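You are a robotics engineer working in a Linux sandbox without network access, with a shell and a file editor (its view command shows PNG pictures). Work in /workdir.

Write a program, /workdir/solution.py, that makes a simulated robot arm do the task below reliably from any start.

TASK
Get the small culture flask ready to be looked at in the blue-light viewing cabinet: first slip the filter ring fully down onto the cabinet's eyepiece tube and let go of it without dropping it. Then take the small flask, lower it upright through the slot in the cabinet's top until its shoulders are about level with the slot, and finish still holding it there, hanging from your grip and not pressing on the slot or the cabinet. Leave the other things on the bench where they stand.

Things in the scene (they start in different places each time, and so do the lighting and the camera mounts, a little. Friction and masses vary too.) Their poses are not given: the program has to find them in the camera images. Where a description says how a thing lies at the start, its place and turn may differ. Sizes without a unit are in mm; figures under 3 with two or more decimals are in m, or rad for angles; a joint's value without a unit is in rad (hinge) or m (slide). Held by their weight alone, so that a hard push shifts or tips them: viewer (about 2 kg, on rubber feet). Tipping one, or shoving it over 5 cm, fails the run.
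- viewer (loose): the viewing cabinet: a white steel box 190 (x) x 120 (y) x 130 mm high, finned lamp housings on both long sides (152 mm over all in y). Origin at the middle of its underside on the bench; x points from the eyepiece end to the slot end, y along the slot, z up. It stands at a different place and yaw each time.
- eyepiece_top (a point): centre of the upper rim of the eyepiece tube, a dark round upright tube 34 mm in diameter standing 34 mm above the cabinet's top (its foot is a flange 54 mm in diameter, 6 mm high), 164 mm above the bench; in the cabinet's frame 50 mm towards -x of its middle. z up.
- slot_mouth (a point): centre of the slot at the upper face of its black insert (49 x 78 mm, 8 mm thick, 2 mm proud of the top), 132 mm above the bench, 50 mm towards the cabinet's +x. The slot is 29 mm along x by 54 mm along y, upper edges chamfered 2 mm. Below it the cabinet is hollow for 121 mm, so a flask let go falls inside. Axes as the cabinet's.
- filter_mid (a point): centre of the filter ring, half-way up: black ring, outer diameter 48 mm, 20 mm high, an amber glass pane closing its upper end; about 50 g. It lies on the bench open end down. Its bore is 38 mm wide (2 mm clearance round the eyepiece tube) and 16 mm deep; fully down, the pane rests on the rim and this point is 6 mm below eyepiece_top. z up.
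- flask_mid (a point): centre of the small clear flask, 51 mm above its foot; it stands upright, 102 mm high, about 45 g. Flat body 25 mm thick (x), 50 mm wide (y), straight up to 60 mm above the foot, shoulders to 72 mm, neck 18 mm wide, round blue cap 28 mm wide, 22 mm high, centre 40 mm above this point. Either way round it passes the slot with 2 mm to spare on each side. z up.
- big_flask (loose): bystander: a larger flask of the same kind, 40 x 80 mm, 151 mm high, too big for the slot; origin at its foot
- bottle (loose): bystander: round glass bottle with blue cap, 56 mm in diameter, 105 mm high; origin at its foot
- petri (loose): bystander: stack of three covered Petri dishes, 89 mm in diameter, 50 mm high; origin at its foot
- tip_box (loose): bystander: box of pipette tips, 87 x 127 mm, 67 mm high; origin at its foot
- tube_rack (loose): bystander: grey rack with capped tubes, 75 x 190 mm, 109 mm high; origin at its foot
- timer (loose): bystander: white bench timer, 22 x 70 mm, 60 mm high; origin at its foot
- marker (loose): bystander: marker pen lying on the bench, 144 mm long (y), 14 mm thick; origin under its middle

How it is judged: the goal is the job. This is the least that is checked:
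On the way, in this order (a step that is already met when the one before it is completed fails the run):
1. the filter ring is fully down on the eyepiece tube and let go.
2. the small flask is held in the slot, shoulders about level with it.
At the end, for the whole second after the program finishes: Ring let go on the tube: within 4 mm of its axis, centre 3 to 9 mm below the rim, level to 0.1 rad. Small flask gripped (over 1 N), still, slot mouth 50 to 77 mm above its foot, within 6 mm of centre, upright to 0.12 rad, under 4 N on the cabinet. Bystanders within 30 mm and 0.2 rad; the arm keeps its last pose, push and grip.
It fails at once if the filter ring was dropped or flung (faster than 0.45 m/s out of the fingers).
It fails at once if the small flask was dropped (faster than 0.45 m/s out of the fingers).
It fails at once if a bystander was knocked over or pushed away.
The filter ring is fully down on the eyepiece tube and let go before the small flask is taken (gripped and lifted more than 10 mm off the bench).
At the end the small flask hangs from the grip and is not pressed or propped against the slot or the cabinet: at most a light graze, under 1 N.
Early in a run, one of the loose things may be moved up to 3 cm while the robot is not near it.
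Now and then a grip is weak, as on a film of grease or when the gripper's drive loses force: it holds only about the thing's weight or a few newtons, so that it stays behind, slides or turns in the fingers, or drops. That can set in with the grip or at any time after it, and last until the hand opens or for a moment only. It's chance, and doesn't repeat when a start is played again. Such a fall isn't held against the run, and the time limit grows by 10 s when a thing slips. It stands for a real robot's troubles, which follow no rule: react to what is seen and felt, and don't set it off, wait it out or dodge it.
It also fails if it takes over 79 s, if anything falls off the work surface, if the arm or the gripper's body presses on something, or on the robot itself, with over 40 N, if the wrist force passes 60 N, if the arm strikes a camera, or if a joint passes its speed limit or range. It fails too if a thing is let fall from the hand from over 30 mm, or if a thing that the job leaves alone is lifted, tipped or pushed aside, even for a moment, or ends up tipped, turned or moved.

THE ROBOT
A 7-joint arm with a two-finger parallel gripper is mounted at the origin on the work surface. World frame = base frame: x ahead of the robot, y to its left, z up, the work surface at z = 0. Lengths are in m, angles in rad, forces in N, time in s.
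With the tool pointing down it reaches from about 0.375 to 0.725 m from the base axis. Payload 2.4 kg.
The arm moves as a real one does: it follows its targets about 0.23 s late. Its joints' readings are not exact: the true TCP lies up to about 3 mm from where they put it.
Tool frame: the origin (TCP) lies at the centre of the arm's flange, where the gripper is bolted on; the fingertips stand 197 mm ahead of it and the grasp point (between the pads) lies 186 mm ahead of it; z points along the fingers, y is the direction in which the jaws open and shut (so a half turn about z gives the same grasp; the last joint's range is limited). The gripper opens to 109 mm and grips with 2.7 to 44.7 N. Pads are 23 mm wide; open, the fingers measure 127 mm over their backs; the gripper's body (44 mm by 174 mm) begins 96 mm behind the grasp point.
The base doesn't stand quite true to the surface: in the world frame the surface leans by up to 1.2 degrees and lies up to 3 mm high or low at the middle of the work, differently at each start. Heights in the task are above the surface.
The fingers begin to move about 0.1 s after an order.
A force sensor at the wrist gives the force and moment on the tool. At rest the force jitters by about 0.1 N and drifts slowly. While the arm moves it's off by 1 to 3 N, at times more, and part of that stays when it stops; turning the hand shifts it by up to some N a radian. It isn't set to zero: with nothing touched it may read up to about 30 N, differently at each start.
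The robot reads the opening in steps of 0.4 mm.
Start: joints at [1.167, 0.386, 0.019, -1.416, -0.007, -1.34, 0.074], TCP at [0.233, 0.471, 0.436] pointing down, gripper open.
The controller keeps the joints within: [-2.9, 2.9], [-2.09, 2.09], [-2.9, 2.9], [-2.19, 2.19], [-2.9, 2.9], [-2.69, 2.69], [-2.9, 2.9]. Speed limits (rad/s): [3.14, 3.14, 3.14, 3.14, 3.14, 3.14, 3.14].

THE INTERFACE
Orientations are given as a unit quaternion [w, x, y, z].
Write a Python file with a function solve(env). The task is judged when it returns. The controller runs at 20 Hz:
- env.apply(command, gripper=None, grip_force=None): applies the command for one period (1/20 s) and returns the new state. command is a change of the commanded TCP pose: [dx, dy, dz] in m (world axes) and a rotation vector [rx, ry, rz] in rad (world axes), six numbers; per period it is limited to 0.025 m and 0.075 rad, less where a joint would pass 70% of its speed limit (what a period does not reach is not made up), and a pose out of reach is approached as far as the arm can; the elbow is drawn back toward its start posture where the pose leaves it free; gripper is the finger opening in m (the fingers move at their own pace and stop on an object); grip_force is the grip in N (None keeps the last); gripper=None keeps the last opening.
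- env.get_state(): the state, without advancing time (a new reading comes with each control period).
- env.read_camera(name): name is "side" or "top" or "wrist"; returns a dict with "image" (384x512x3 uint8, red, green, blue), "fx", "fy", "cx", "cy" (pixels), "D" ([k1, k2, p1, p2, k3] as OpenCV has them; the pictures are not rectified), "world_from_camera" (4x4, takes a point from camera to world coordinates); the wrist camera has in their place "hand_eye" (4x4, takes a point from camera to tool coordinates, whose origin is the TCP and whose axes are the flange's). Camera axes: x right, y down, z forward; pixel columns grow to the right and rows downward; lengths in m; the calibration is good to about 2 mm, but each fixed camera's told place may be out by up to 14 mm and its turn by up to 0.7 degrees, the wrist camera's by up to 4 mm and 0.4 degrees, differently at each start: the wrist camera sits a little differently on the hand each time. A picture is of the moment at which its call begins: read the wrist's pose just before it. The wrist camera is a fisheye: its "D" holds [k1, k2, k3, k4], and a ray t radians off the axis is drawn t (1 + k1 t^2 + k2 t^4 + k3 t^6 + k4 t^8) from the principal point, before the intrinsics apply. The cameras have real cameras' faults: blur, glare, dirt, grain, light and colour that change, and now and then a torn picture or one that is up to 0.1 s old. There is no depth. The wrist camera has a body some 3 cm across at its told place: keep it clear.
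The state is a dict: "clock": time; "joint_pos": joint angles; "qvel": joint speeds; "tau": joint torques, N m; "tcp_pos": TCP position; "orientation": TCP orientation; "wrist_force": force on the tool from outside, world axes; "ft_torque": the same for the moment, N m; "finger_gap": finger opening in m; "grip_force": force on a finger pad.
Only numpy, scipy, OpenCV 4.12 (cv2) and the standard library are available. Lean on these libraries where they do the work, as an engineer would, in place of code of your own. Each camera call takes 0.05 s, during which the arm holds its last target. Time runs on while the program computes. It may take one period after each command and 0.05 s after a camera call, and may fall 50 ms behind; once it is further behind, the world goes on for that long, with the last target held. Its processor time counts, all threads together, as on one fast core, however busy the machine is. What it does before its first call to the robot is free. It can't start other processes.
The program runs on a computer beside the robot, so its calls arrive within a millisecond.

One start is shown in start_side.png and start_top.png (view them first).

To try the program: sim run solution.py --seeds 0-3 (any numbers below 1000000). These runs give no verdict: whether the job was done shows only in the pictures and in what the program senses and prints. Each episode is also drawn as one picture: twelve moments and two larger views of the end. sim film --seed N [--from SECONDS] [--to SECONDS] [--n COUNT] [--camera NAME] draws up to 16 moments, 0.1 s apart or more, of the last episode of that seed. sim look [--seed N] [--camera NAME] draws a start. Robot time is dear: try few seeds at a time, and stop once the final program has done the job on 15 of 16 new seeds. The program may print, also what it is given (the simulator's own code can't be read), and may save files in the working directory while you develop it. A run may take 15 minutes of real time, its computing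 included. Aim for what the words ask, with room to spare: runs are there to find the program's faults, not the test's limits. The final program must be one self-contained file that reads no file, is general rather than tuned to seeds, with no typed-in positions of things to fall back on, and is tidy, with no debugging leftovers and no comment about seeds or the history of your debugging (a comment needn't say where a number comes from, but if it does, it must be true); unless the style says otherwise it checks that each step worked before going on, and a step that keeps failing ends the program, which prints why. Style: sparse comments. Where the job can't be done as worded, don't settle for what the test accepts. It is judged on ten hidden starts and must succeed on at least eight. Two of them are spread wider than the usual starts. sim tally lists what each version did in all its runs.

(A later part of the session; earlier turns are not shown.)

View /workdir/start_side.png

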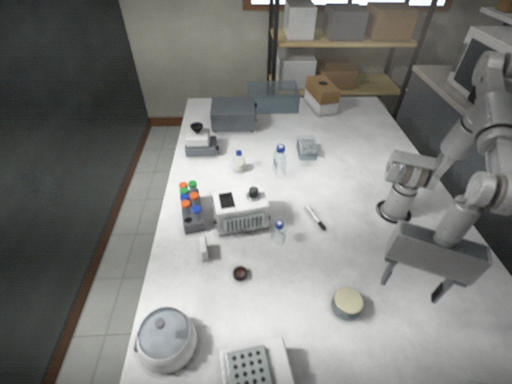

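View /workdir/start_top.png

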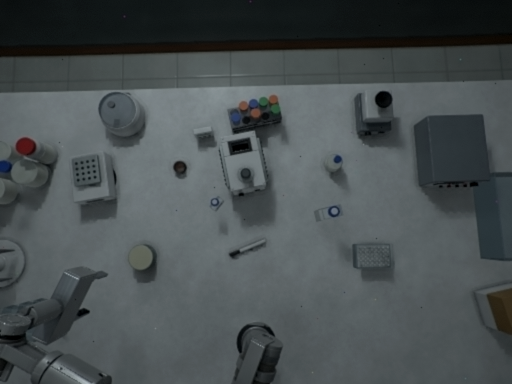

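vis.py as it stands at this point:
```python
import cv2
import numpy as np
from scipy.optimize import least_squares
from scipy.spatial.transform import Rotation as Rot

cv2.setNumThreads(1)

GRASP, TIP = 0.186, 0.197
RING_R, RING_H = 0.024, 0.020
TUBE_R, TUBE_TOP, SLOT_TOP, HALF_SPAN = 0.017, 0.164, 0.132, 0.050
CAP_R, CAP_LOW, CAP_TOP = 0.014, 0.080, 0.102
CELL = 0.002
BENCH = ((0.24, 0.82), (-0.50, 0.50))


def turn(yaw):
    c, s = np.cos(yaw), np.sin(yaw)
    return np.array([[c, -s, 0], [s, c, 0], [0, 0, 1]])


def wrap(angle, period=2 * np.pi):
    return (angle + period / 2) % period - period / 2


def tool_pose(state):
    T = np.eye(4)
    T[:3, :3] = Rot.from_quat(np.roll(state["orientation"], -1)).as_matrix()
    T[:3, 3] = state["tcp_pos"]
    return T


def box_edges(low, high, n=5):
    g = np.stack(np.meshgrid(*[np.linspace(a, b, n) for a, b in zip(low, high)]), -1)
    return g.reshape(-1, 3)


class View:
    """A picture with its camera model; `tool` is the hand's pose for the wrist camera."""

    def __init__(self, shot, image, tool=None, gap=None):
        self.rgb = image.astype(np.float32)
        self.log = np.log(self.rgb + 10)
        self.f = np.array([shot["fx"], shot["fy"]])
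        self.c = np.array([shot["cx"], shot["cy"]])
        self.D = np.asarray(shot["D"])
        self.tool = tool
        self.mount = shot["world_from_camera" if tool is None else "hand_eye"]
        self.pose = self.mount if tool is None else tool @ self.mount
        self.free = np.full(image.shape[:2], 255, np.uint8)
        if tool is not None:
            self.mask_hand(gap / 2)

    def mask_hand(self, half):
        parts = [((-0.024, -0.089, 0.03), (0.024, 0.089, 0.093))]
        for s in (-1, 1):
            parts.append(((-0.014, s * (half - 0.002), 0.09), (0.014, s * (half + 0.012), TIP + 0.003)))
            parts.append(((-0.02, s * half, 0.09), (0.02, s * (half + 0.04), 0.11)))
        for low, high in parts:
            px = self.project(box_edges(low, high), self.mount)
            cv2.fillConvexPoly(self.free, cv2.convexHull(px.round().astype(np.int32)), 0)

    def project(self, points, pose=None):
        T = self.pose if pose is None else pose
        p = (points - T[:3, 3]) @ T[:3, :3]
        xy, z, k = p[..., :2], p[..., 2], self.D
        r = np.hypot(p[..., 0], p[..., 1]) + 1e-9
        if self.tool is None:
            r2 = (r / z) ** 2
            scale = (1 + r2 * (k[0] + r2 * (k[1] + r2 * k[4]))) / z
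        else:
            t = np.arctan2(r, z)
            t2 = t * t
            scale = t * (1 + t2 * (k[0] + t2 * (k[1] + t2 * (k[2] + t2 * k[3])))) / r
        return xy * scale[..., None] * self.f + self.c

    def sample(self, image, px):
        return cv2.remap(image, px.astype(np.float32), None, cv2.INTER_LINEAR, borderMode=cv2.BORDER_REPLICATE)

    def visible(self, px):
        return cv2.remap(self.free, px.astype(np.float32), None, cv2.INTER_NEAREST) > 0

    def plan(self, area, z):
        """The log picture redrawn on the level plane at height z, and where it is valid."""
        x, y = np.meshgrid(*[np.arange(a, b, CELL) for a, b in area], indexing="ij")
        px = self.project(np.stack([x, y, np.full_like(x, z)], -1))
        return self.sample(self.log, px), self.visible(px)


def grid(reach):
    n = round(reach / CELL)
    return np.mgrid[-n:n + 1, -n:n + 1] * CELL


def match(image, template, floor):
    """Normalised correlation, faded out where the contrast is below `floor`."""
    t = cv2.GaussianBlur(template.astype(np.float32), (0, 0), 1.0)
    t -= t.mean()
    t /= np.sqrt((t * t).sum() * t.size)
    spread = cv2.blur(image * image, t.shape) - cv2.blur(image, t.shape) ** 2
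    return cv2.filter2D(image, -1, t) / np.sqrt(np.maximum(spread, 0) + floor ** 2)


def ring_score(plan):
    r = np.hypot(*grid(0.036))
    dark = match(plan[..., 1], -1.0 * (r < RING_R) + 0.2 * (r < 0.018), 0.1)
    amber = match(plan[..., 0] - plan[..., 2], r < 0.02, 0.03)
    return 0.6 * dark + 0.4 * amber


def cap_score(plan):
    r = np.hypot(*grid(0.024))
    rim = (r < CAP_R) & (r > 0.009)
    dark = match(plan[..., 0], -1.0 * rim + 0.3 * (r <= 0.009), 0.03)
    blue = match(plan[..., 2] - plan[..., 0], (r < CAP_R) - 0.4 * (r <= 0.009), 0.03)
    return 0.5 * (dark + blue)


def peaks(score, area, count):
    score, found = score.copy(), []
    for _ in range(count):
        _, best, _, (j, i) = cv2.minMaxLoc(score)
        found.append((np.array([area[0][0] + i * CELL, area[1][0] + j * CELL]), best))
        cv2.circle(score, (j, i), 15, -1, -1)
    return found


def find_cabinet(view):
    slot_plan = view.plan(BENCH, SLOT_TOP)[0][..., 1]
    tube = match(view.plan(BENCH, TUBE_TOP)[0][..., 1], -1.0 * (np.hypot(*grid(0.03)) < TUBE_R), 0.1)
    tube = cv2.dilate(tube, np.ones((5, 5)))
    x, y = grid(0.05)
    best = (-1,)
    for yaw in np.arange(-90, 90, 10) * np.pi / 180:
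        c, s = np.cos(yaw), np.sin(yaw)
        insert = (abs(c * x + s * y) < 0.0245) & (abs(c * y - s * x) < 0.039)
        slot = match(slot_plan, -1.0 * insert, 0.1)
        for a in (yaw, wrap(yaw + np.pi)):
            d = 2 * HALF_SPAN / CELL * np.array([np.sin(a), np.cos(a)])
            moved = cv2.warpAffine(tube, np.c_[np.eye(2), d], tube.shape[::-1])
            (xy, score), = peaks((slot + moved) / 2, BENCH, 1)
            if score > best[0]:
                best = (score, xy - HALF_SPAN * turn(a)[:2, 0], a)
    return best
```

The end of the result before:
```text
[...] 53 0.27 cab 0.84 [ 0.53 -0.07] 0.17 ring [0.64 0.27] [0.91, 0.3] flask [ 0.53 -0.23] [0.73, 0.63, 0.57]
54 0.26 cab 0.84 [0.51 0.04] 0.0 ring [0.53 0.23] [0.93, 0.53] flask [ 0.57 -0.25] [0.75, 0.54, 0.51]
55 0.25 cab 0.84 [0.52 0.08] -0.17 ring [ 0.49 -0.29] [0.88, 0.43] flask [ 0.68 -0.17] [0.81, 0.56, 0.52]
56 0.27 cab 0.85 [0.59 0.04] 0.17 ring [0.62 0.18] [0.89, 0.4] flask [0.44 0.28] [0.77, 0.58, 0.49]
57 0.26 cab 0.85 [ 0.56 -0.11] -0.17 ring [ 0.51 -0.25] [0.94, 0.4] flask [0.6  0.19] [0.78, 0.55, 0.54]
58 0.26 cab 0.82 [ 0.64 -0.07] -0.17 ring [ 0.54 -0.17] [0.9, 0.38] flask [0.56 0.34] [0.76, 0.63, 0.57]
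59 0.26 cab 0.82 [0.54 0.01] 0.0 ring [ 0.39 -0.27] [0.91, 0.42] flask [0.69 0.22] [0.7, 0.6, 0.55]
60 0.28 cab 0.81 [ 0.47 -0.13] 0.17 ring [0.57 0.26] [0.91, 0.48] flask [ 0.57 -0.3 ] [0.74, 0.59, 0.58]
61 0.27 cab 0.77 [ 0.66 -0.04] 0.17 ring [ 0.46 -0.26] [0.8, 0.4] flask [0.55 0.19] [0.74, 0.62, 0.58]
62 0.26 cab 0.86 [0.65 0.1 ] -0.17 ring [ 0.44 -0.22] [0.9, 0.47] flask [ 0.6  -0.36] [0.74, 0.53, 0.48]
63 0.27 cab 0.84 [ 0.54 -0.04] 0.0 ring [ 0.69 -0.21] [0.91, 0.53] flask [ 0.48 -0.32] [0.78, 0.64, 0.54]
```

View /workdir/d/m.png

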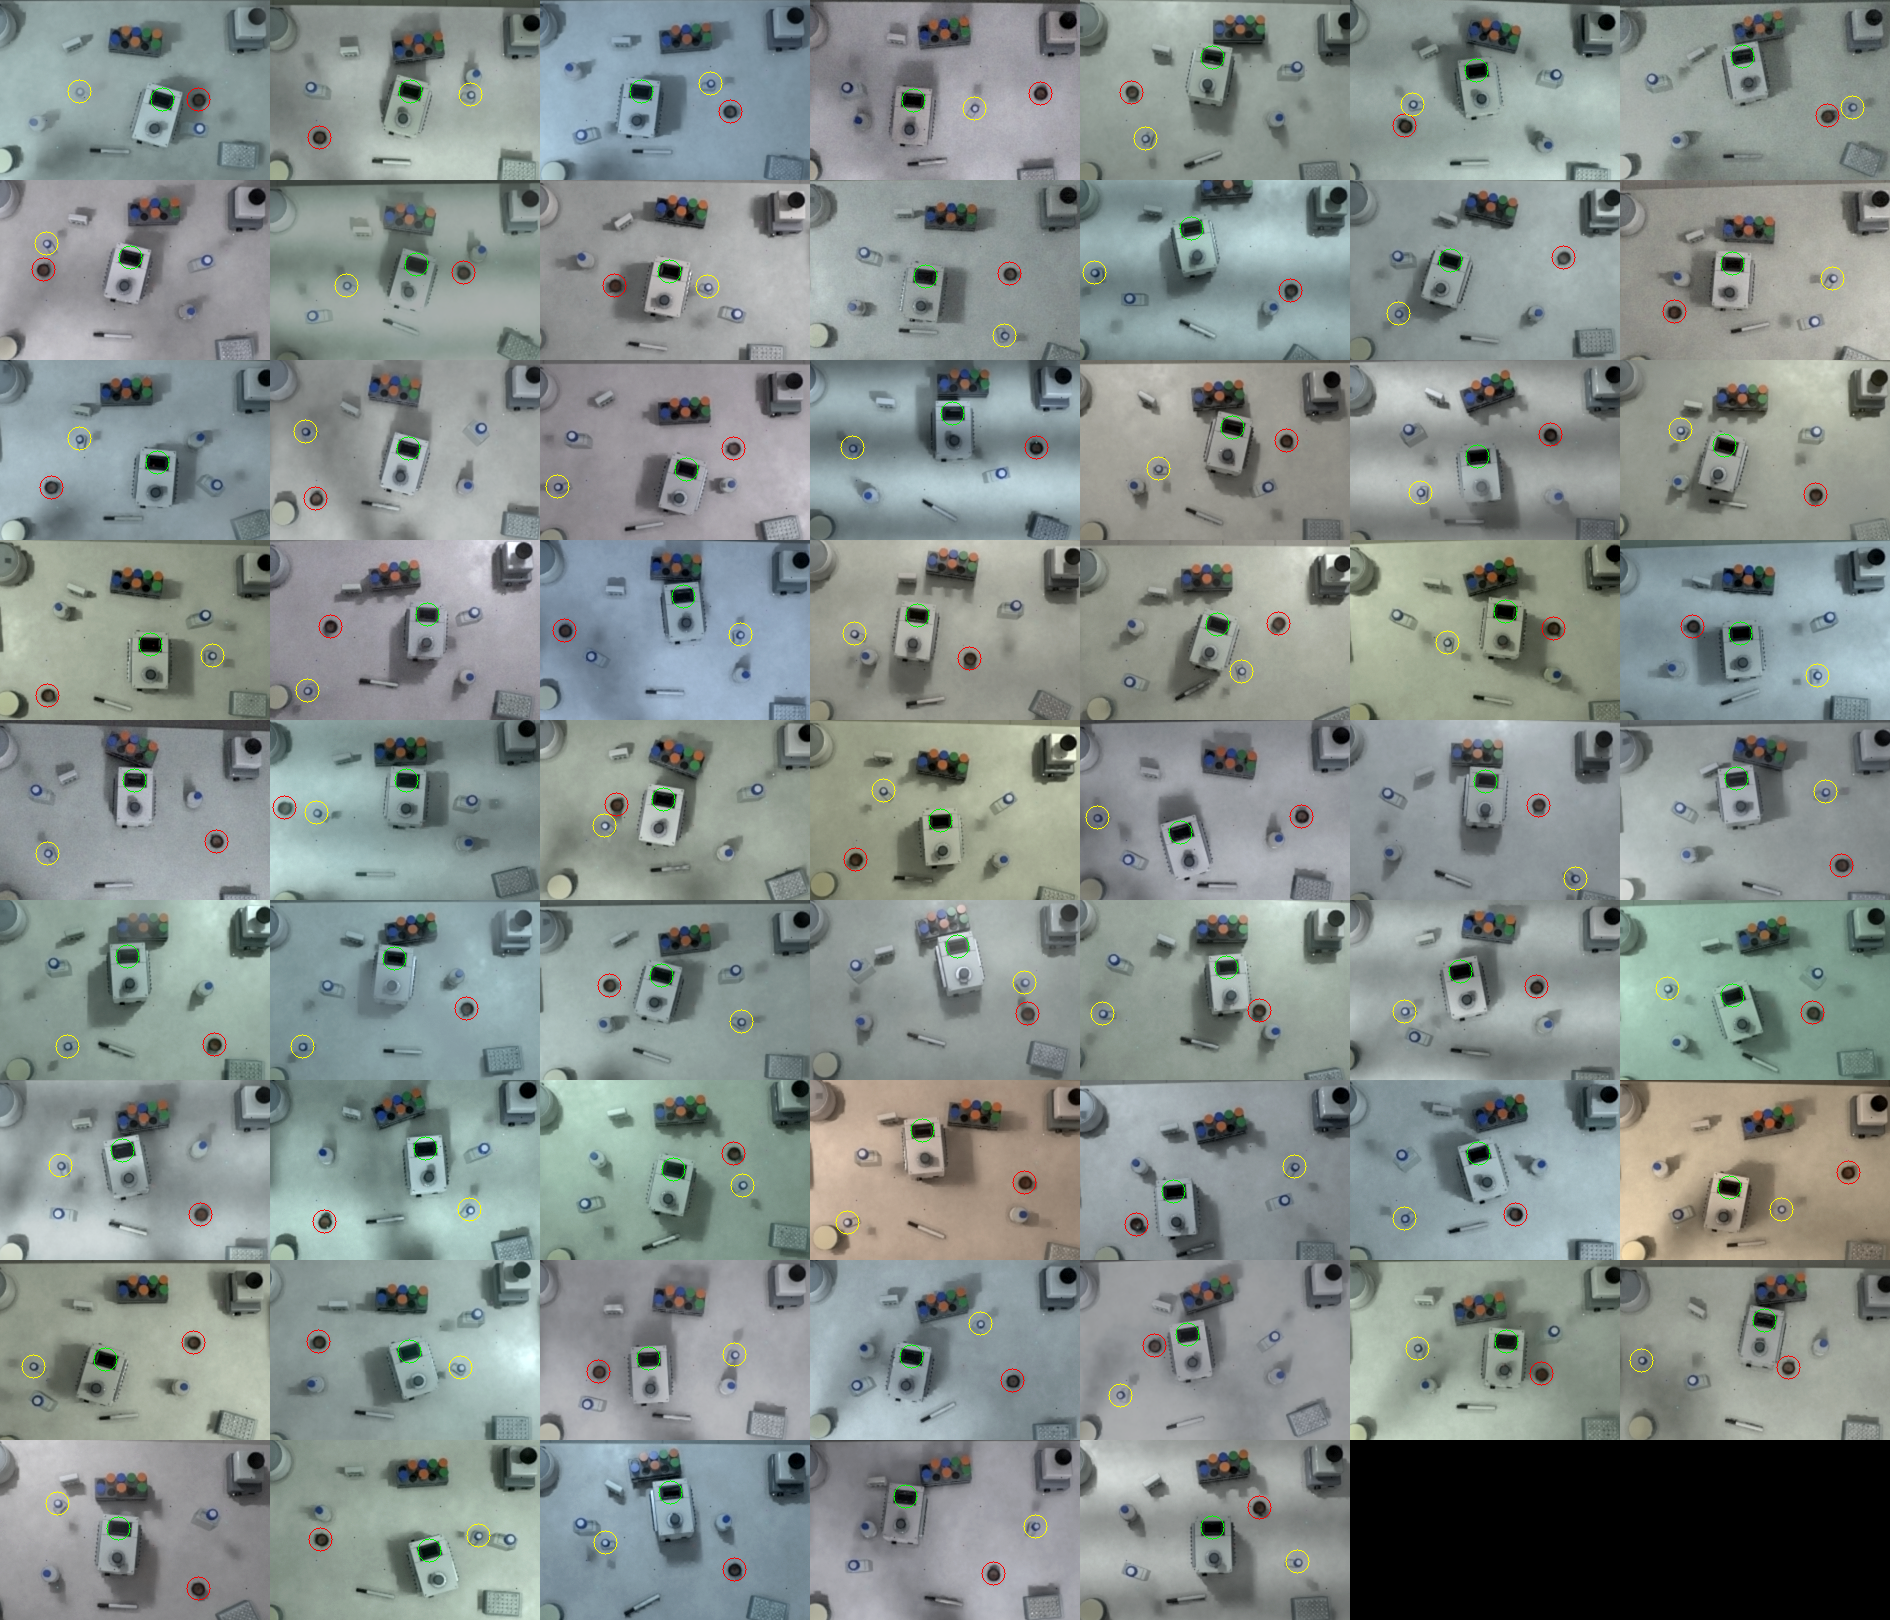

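```bash
cd /workdir; cat >> vis.py <<'E'


def circle(radius, n=40):
    a = np.arange(n) * 2 * np.pi / n
    out = np.c_[np.cos(a), np.sin(a), np.zeros(n)]
    return radius * out, out


def rectangle(half_x, half_y):
    points, outs = [], []
    for s in (-1, 1):
        for y in np.linspace(-0.88, 0.88, 18) * half_y:
            points.append((s * half_x, y, 0)), outs.append((s, 0, 0))
        for x in np.linspace(-0.8, 0.8, 12) * half_x:
            points.append((x, s * half_y, 0)), outs.append((0, s, 0))
    return np.array(points), np.array(outs, float)


# Dark upright prisms: outline, height, colour channel, and the points of the top face that are tracked.
SHAPES = {
    "ring": (circle(RING_R), RING_H, 1, [(0, 0, 0)]),
    "tube": (circle(TUBE_R), 0.028, 1, [(0, 0, 0)]),
    "cap": (circle(CAP_R), CAP_TOP - CAP_LOW, 0, [(0, 0, 0)]),
    "insert": (rectangle(0.0245, 0.039), 0.002, 1, [(0, -0.035, 0), (0, 0.035, 0)]),
}


def fit_outline(view, name, top, R, hidden=None):
    """Slides the shape's silhouette onto the picture's edges; gives its tracked points' pixels, or None."""
    (points, outs), height, channel, marks = SHAPES[name]
    upper = top + points @ R.T
    px, lower = view.project(upper), view.project(upper - height * R[:, 2])
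    along = view.project(upper + 1e-3 * np.cross(R[:, 2], outs @ R.T)) - px
    normal = np.c_[-along[:, 1], along[:, 0]] / np.linalg.norm(along, axis=1)[:, None]
    centre = view.project(top)
    normal *= np.sign(((px - centre) * normal).sum(1))[:, None]
    px = np.where((((lower - px) * normal).sum(1) > 0)[:, None], lower, px)
    marks = view.project(top + np.array(marks) @ R.T)
    spin = np.array([[0, 1], [-1, 0]]) * (len(marks) > 1)
    A = np.c_[normal, ((px - centre) @ spin * normal).sum(1), np.ones(len(px))]
    x = np.zeros(4)
    for reach in (3.5, 2.0, 1.5):
        steps = np.arange(-reach - 0.5, reach + 0.6, 0.25)
        start = px + x[:2] + x[2] * (px - centre) @ spin + x[3] * normal
        line = start[:, None] + steps[:, None] * normal[:, None]
        profile = view.sample(view.rgb[..., channel], line)
        rise = profile[:, 4:] - profile[:, :-4]
        peak = np.maximum(rise - 0.6 * rise.max(1)[:, None], 0) + 1e-9
        offset = A @ x + peak @ steps[2:-2] / peak.sum(1)
        usable = view.visible(start) & view.visible(start + 1.5 * normal) & (rise.max(1) > 8)
        if usable.mean() < 0.45:
            return None
        x = least_squares(lambda x: np.r_[(A @ x - offset)[usable], 0.5 * x[2:]], x,
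                          jac=lambda x: np.r_[A[usable], 0.5 * np.eye(4)[2:]], loss="cauchy", f_scale=0.3).x
    good = usable & (abs(A @ x - offset) < 0.5)
    view.dbg=(px+offset[:,None]*normal,good,x)
    if good.mean() < 0.45 or abs(x[3]) > 1.0:
        return None
    return marks + x[:2] + x[2] * (marks - centre) @ spin, good.mean()
E
cat > t2.py <<'E'
from vis import *
import pickle,time
np.set_printoptions(precision=2,suppress=True,linewidth=200)
sh,log=pickle.load(open('d/q0.pkl','rb'))
V=[View(c,c['image'],tool_pose(c['s']),c['s']['finger_gap']) for c in sh[6::2]]
def near(v,fn,xy,z):
    area=[(a-.06,a+.06) for a in xy]; p,ok=v.plan(area,z); return peaks(fn(p)*ok,area,1)[0]
for v in V:
    print(near(v,ring_score,(.566,-.278),.02),near(v,cap_score,(.588,.144),.1),find_cabinet(v))
o=np.hstack([cv2.resize((v.rgb[...,::-1]*(0.7+0.3*(v.free[...,None]>0))).astype('uint8')[150:290,170:340],None,fx=3.7,fy=3.7) for v in (V[0],V[8],V[10])])
cv2.imwrite('d/m.png',o)
E
python3 t2.py
```

View /workdir/d/m.png

```text
(array([ 0.57, -0.28]), 0.31928762793540955) (array([0.58, 0.14]), 0.7586802244186401) (0.804506242275238, array([ 0.5 , -0.11]), np.float64(-0.5235987755982988))
(array([ 0.6 , -0.27]), 0.36775100231170654) (array([0.58, 0.14]), 0.8264790773391724) (0.7403124570846558, array([ 0.51, -0.11]), np.float64(-0.5235987755982988))
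(array([ 0.58, -0.26]), 0.7326515913009644) (array([0.58, 0.14]), 0.6959737539291382) (0.6617861986160278, array([ 0.58, -0.1 ]), np.float64(-2.443460952792061))
(array([ 0.51, -0.34]), -0.0) (array([0.58, 0.14]), 0.7303493022918701) (0.5536614656448364, array([0.82, 0.45]), np.float64(1.5707963267948966))
(array([ 0.51, -0.34]), -0.0) (array([0.58, 0.14]), 0.6582234501838684) (0.5682944059371948, array([0.77, 0.28]), np.float64(-0.17453292519943295))
(array([ 0.57, -0.27]), 0.8708012104034424) (array([0.58, 0.13]), 0.5902520418167114) (0.7387449741363525, array([ 0.5 , -0.12]), np.float64(-0.3490658503988659))
(array([ 0.57, -0.27]), 0.8762799501419067) (array([0.58, 0.14]), 0.5694677829742432) (0.7560394406318665, array([ 0.5 , -0.12]), np.float64(-0.3490658503988659))
(array([ 0.58, -0.27]), 0.6802560091018677) (array([0.58, 0.14]), 0.6008093357086182) (0.7673923373222351, array([ 0.5 , -0.12]), np.float64(-0.3490658503988659))
(array([ 0.55, -0.28]), 0.2044096738100052) (array([0.58, 0.14]), 0.5951807498931885) (0.7309229969978333, array([ 0.5 , -0.12]), np.float64(-0.3490658503988659))
(array([ 0.58, -0.27]), 0.6665095686912537) (array([0.58, 0.14]), 0.5962439179420471) (0.7445083856582642, array([ 0.5 , -0.12]), np.float64(-0.3490658503988659))
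(array([ 0.57, -0.27]), 0.864224910736084) (array([0.58, 0.13]), 0.5868883728981018) (0.5612329840660095, array([ 0.57, -0.22]), np.float64(-1.0471975511965976))
(array([ 0.57, -0.27]), 0.8232777118682861) (array([0.53, 0.08]), 0.0) (0.5498315691947937, array([ 0.54, -0.27]), np.float64(2.0943951023931957))
```

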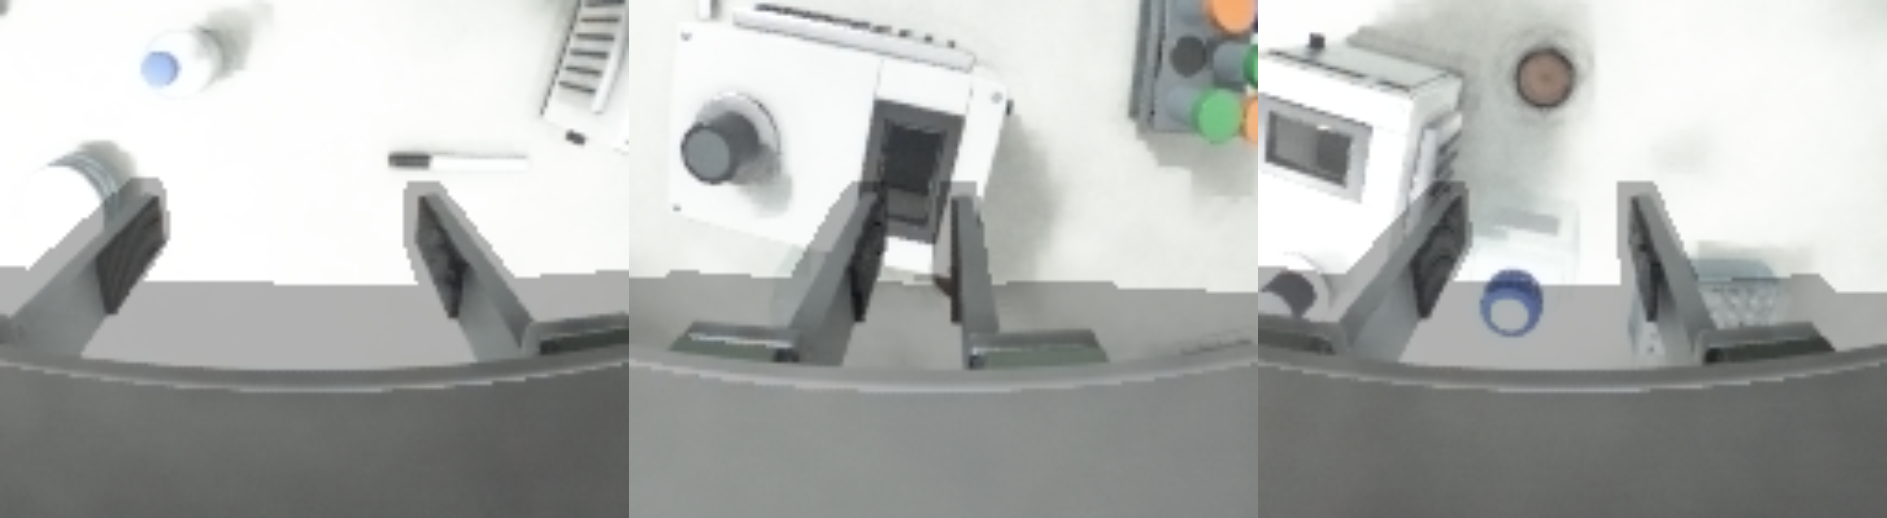

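```bash
cd /workdir; python3 - <<'E'
s=open('vis.py').read()
a=s.index("        parts = [((-0.024"); b=s.index("    def project")
s=s[:a]+'''        edge = self.project(np.linspace((0.023, -0.09, 0.079), (0.023, 0.09, 0.079), 15), self.mount)
        h, w = self.free.shape
        cv2.fillPoly(self.free, [np.r_[edge, [(w, h), (0, h)]].round().astype(np.int32)], 0)
        for s in (-1, 1):
            for low, high in (((-0.012, s * (half - 0.001), 0.09), (0.012, s * (half + 0.009), TIP)),
                              ((-0.02, s * half, 0.07), (0.02, s * (half + 0.04), 0.093))):
                px = self.project(box_edges(low, high), self.mount)
                cv2.fillConvexPoly(self.free, cv2.convexHull(px.round().astype(np.int32)), 0)

'''+s[b:]
s+='''

PARTS = {
    "ring": [("ring", (0, 0, RING_H))],
    "flask": [("cap", (0, 0, CAP_TOP))],
    "cabinet": [("insert", (HALF_SPAN, 0, SLOT_TOP)), ("tube", (-HALF_SPAN, 0, TUBE_TOP))],
}


class Scene:
    """Joint estimate of the wrist camera's mount, the bench plane and the things standing on it."""

    PRIOR = np.r_[[0.0025] * 3, [0.004] * 3, 0.003, 0.012, 0.012]

    def __init__(self):
        self.x = np.zeros(9)
        self.sightings = []

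    def mount(self, view, x=None):
        x = self.x if x is None else x
        T = view.mount.copy()
        T[:3, :3] = cv2.Rodrigues(x[3:6])[0] @ T[:3, :3]
        T[:3, 3] += x[:3]
        return T

    def add(self, xy, yaw=0.0):
        self.x = np.r_[self.x, xy, 0, yaw]
        return len(self.x) - 4

    def pose(self, i, x=None):
        x = self.x if x is None else x
        z = x[6] + x[7] * (x[i] - 0.55) + x[8] * x[i + 1] + x[i + 2]
        return np.array([x[i], x[i + 1], z]), cv2.Rodrigues(np.array([x[8], -x[7], 0]))[0] @ turn(x[i + 3])

    def observe(self, view, kind, i):
        view.pose = view.tool @ self.mount(view)
        p, R = self.pose(i)
        seen = 0
        for name, at in PARTS[kind]:
            fit = fit_outline(view, name, p + R @ at, R)
            if fit is not None:
                self.sightings.append((view, i, np.add(at, SHAPES[name][3]), fit[0], name,fit[1],view.dbg))
                seen += 1
        return seen

    def misfit(self, x):
        out = []
        for view, i, local, px,*_ in self.sightings:
            p, R = self.pose(i, x)
            out.append((view.project(p + local @ R.T, view.tool @ self.mount(view, x)) - px).ravel())
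        return np.concatenate(out)

    def adjust(self):
        x0 = self.x.copy()
        x0[:9], x0[11::4] = 0, 0
        sigma = np.r_[self.PRIOR, np.tile([0.05, 0.05, 0.0007, 1.0], len(x0) // 4 - 2)]
        self.x = least_squares(lambda x: np.r_[self.misfit(x) / 0.25, (x - x0) / sigma], self.x,
                               loss="soft_l1", f_scale=1.5, x_scale=0.003, xtol=1e-4, ftol=1e-4).x
'''
open('vis.py','w').write(s)
E
cat > t2.py <<'E'
from vis import *
import pickle,time
np.set_printoptions(precision=2,suppress=True,linewidth=200)
sh,log=pickle.load(open('d/q0.pkl','rb'))
V=[View(c,c['image'],tool_pose(c['s']),c['s']['finger_gap']) for c in sh[6::2]]
def near(v,fn,xy,z):
    area=[(a-.06,a+.06) for a in xy]; p,ok=v.plan(area,z); return peaks(fn(p)*ok,area,1)[0]
S=Scene()
f=S.add(near(V[1],cap_score,(.588,.144),.1)[0]); r=S.add(near(V[10],ring_score,(.566,-.278),.02)[0]); c=S.add(*find_cabinet(V[6])[1:])
for it in range(3):
    S.sightings=[]
    t=time.time()
    for k in (0,1,2,3,4): S.observe(V[k],'flask',f)
    for k in (5,6,7,8,9): S.observe(V[k],'cabinet',c)
    for k in (5,6,10,11): S.observe(V[k],'ring',r)
    t1=time.time();S.adjust(); print(t1-t,time.time()-t1,S.x*1e3)
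tiles=[]
for view,i,local,px,name,g,d in S.sightings:
    p,R=S.pose(i); print(V.index(view),name,round(g,2),(view.project(p+local@R.T,view.tool@S.mount(view))-px).ravel(),d[2])
    u,v=px.mean(0).astype(int); im=cv2.resize(view.rgb[v-26:v+26,u-26:u+26,::-1].astype('uint8'),None,fx=6,fy=6,interpolation=cv2.INTER_CUBIC)
    for q,ok in zip(d[0],d[1]): cv2.circle(im,tuple(((q-(u-26,v-26)+.5)*6).astype(int)),2,(0,255,0) if ok else (0,0,255),-1)
    tiles.append(im)
tiles+=[tiles[0]*0]*(-len(tiles)%6)
cv2.imwrite('d/m.png',np.vstack([np.hstack(tiles[i:i+6]) for i in range(0,len(tiles),6)]))
E
python3 t2.py
```

View /workdir/d/m.png

```text
Traceback (most recent call last):
  File "/workdir/t2.py", line 13, in <module>
    for k in (0,1,2,3,4): S.observe(V[k],'flask',f)
                          ~~~~~~~~~^^^^^^^^^^^^^^^^
  File "/workdir/vis.py", line 243, in observe
    fit = fit_outline(view, name, p + R @ at, R)
  File "/workdir/vis.py", line 194, in fit_outline
    usable = view.visible(start) & view.visible(start + 1.5 * normal) & (rise.max(1) > 8)
             ~~~~~~~~~~~~^^^^^^^
  File "/workdir/vis.py", line 81, in visible
    return cv2.remap(self.free, px.astype(np.float32), None, cv2.INTER_NEAREST) > 0
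           ~~~~~~~~~^^^^^^^^^^^^^^^^^^^^^^^^^^^^^^^^^^^^^^^^^^^^^^^^^^^^^^^^^^^
cv2.error: OpenCV(4.12.0) /io/opencv/modules/imgproc/src/imgwarp.cpp:1821: error: (-215:Assertion failed) ((map1.type() == CV_32FC2 || map1.type() == CV_16SC2) && map2.empty()) || (map1.type() == CV_32FC1 && map2.type() == CV_32FC1) in function 'remap'
```

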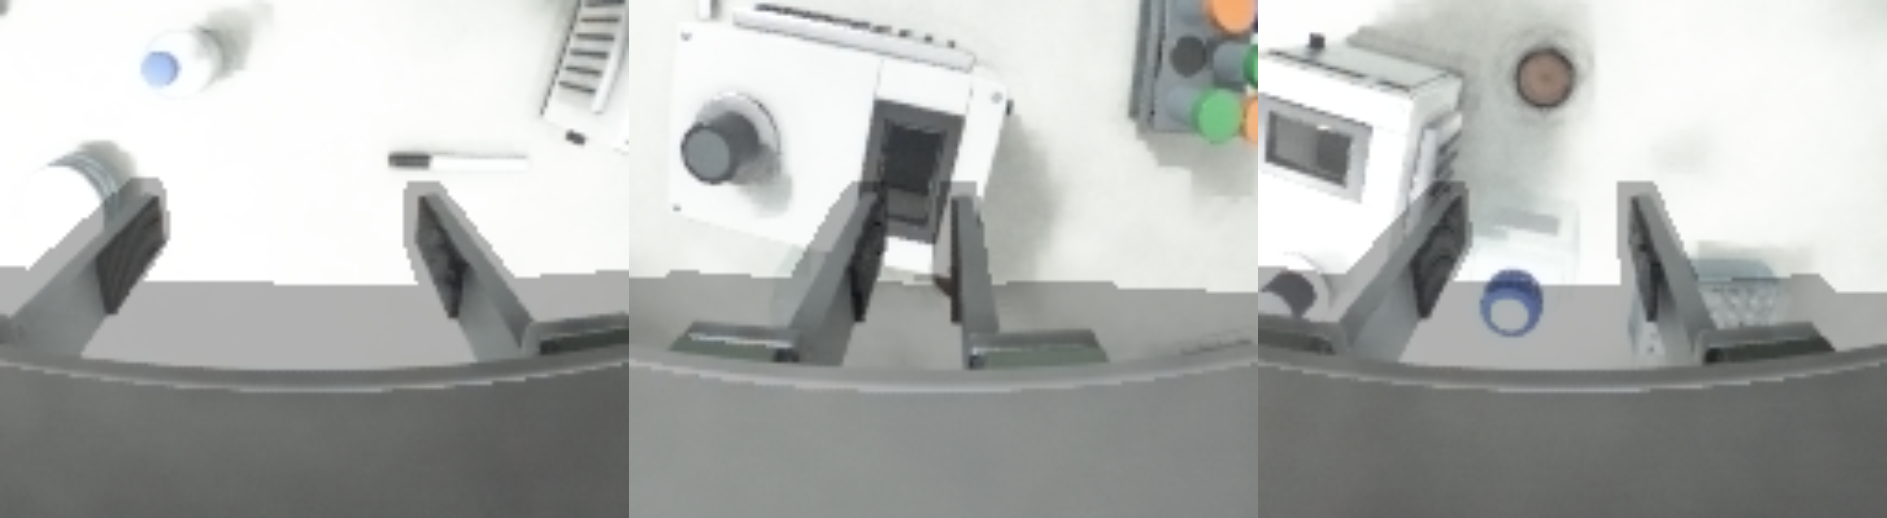

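```bash
cd /workdir; python3 - <<'E'
s=open('vis.py').read()
s=s.replace("return cv2.remap(self.free, px.astype(np.float32), None, cv2.INTER_NEAREST) > 0","x, y = np.moveaxis(px.astype(np.float32), -1, 0)\n        return cv2.remap(self.free, x, y, cv2.INTER_NEAREST).reshape(x.shape) > 0")
open('vis.py','w').write(s)
E
python3 t2.py
```

View /workdir/d/m.png

```text
0.06714630126953125 0.20643830299377441 [   0.93   -1.98    1.31   -3.75    2.58    5.42    1.91    2.96   12.97  581.97  143.28    0.1     0.    571.75 -268.      0.08    0.    498.89 -117.63   -0.08 -294.75]
0.050394296646118164 0.06059145927429199 [   0.98   -2.08    1.43   -4.05    2.39    5.59    2.11    3.49   12.69  582.07  143.07    0.14    0.    571.74 -268.08    0.03    0.    498.95 -117.73   -0.07 -292.81]
0.0500330924987793 0.04556679725646973 [   0.98   -2.11    1.46   -4.13    2.38    5.53    2.14    3.79   12.47  582.1   143.04    0.15    0.    571.73 -268.08    0.02    0.    499.   -117.76   -0.06 -292.54]
0 cap 1.0 [ 0.33 -0.04] [-0.32  0.04  0.   -0.31]
1 cap 0.98 [0.09 0.03] [-0.09 -0.02  0.   -0.33]
2 cap 0.95 [-0.15 -0.05] [ 0.16  0.06  0.   -0.54]
3 cap 0.98 [0.05 0.06] [-0.05 -0.05 -0.   -0.43]
4 cap 0.92 [-0.09 -0.16] [ 0.09  0.17  0.   -0.51]
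5 insert 1.0 [-0.    0.08 -0.02  0.08] [ 0.01 -0.08 -0.    0.05]
5 tube 0.98 [-0.14 -0.08] [ 0.14  0.09  0.   -0.29]
6 insert 1.0 [ 0.07 -0.09  0.03 -0.02] [-0.04  0.05  0.    0.07]
6 tube 0.85 [-0.07  0.15] [ 0.08 -0.13  0.   -0.2 ]
7 insert 1.0 [-0.02  0.05 -0.01  0.04] [ 0.01 -0.04 -0.    0.08]
7 tube 0.98 [0.02 0.01] [-0.04 -0.    0.   -0.17]
8 insert 0.67 [ 0.06  0.05 -0.05  0.01] [-0.01 -0.02  0.    0.09]
8 tube 0.95 [0.09 0.06] [-0.11 -0.05  0.   -0.21]
9 insert 0.82 [-0.02 -0.09 -0.04 -0.1 ] [0.03 0.1  0.   0.16]
9 tube 0.98 [0.09 0.05] [-0.11 -0.04  0.   -0.21]
5 ring 0.9 [-0.11  0.03] [ 0.12 -0.02  0.   -0.18]
6 ring 0.85 [ 0.13 -0.03] [-0.12  0.03  0.   -0.09]
10 ring 1.0 [-0.13  0.  ] [ 0.13  0.01  0.   -0.06]
11 ring 0.9 [ 0.   -0.13] [-0.    0.14  0.   -0.21]
```

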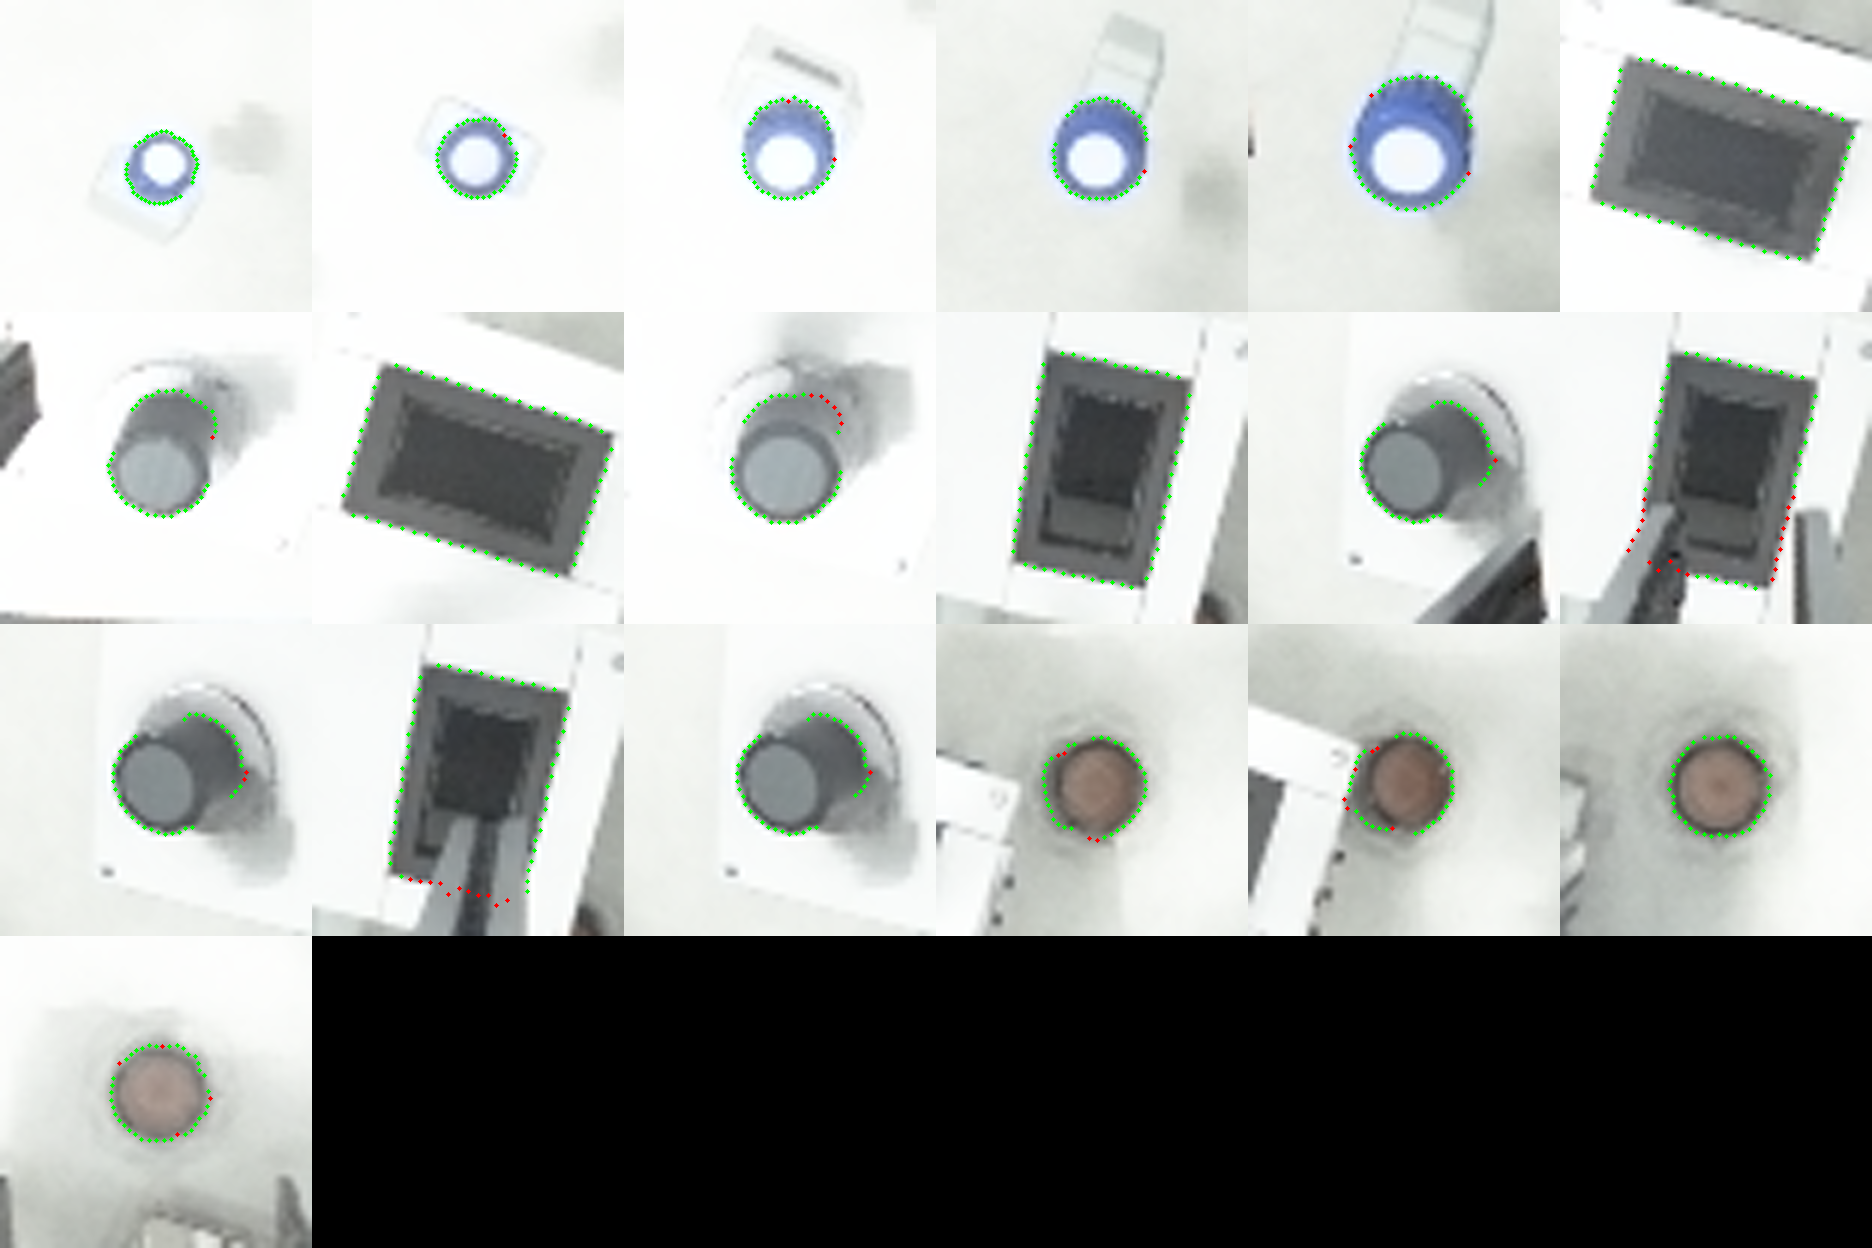

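```bash
cd /workdir; cat > yaw.py <<'E'
from vis import *
def body_lines(n=14):
    u = np.linspace(-0.85, 0.85, n)[:, None]
    lines = []
    for s in (-1, 1):
        for z in (0.001, 0.060):
            lines.append((s * 0.0125, 0, z) + u * (0, 0.025, 0))
            lines.append((0, s * 0.025, z) + u * (0.0125, 0, 0))
        for t in (-1, 1):
            lines.append((s * 0.0125, t * 0.025, 0.03) + u * (0, 0, 0.03))
    return np.array(lines)

def body_evidence(view, p, R, yaws, reach=1.0):
    lines = body_lines()
    px = view.project(p + np.array([lines @ (R @ turn(a)).T for a in yaws]))
    along = px[:, :, -1] - px[:, :, 0]
    length = np.linalg.norm(along, axis=-1)
    normal = along[..., ::-1] * (-1, 1) / (length[..., None] + 1e-9)
    cap = circle(CAP_R + 0.003)[0]
    hull = view.project(p + np.r_[cap + (0, 0, CAP_LOW), cap + (0, 0, CAP_TOP)] @ R.T)
    free = cv2.erode(view.free, np.ones((3, 3)))
    cv2.fillConvexPoly(free, cv2.convexHull(hull.round().astype(np.int32)), 0)
    free = cv2.GaussianBlur(cv2.erode(free,np.ones((3,3))).astype(np.float32) / 255, (0, 0), 0.7)
    grey = view.rgb.mean(2)
    steps = np.arange(-reach - 0.5, reach + 0.6, 0.5)
    taps = px[..., None, :] + steps[:, None] * normal[:, :, None, None]
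    profile = view.sample(grey, taps.reshape(len(yaws), -1, 2)).reshape(taps.shape[:-1])
    weight = view.sample(free, px.reshape(len(yaws), -1, 2)).reshape(px.shape[:-1])
    rise = 12*np.tanh((profile[..., 2:] - profile[..., :-2])/12)
    rise = (rise * weight[..., None]).mean(2)
    window=np.hanning(len(steps))[1:-1]
    return (np.sqrt(rise**2 @ window/window.sum()) * length).sum(1)
E
cat >> t2.py <<'E'
from yaw import *
p,R=S.pose(f); yaws=np.radians(np.arange(-90,90,.5)); tot=0
for k in range(5):
    e=body_evidence(V[k],p,R,yaws); tot=tot+e; print(k,np.degrees(yaws[e.argmax()]),e.max(),np.median(e))
a=yaws[tot.argmax()];print(np.degrees(a), tot[::10].round())
tiles=[]
for view in V[:5]:
    u,v=view.project(p+(0,0,.05)).astype(int); im=cv2.resize(np.clip((view.rgb[v-26:v+26,u-26:u+26,::-1]-180)*3.4,0,255).astype('uint8'),None,fx=7,fy=7,interpolation=cv2.INTER_CUBIC)
    for q in view.project(p+body_lines().reshape(-1,3)@(R@turn(a)).T): cv2.circle(im,tuple(((q-(u-26,v-26)+.5)*7).astype(int)),1,(0,0,255),-1)
    tiles.append(im)
cv2.imwrite('d/m.png',np.hstack(tiles))
E
python3 t2.py | tail -8
```

View /workdir/d/m.png

```text
11 ring 0.9 [ 0.   -0.13] [-0.    0.14  0.   -0.21]
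0 -26.5 196.2748394090165 79.30457642992315
1 -27.0 137.76763924204758 53.14872241688529
2 -27.0 305.38107279774255 151.72048453766476
3 -23.0 378.45981746514246 105.19110321823385
4 -24.5 517.8732901025863 104.87032900409686
-25.0 [ 319.  359.  487.  558.  516.  476.  508.  569.  639.  730.  838. 1019. 1333. 1520. 1345. 1077.  884.  723.  601.  557.  537.  500.  478.  488.  465.  417.  373.  370.  342.  320.  325.  365.  369.
  353.  324.  316.]
```

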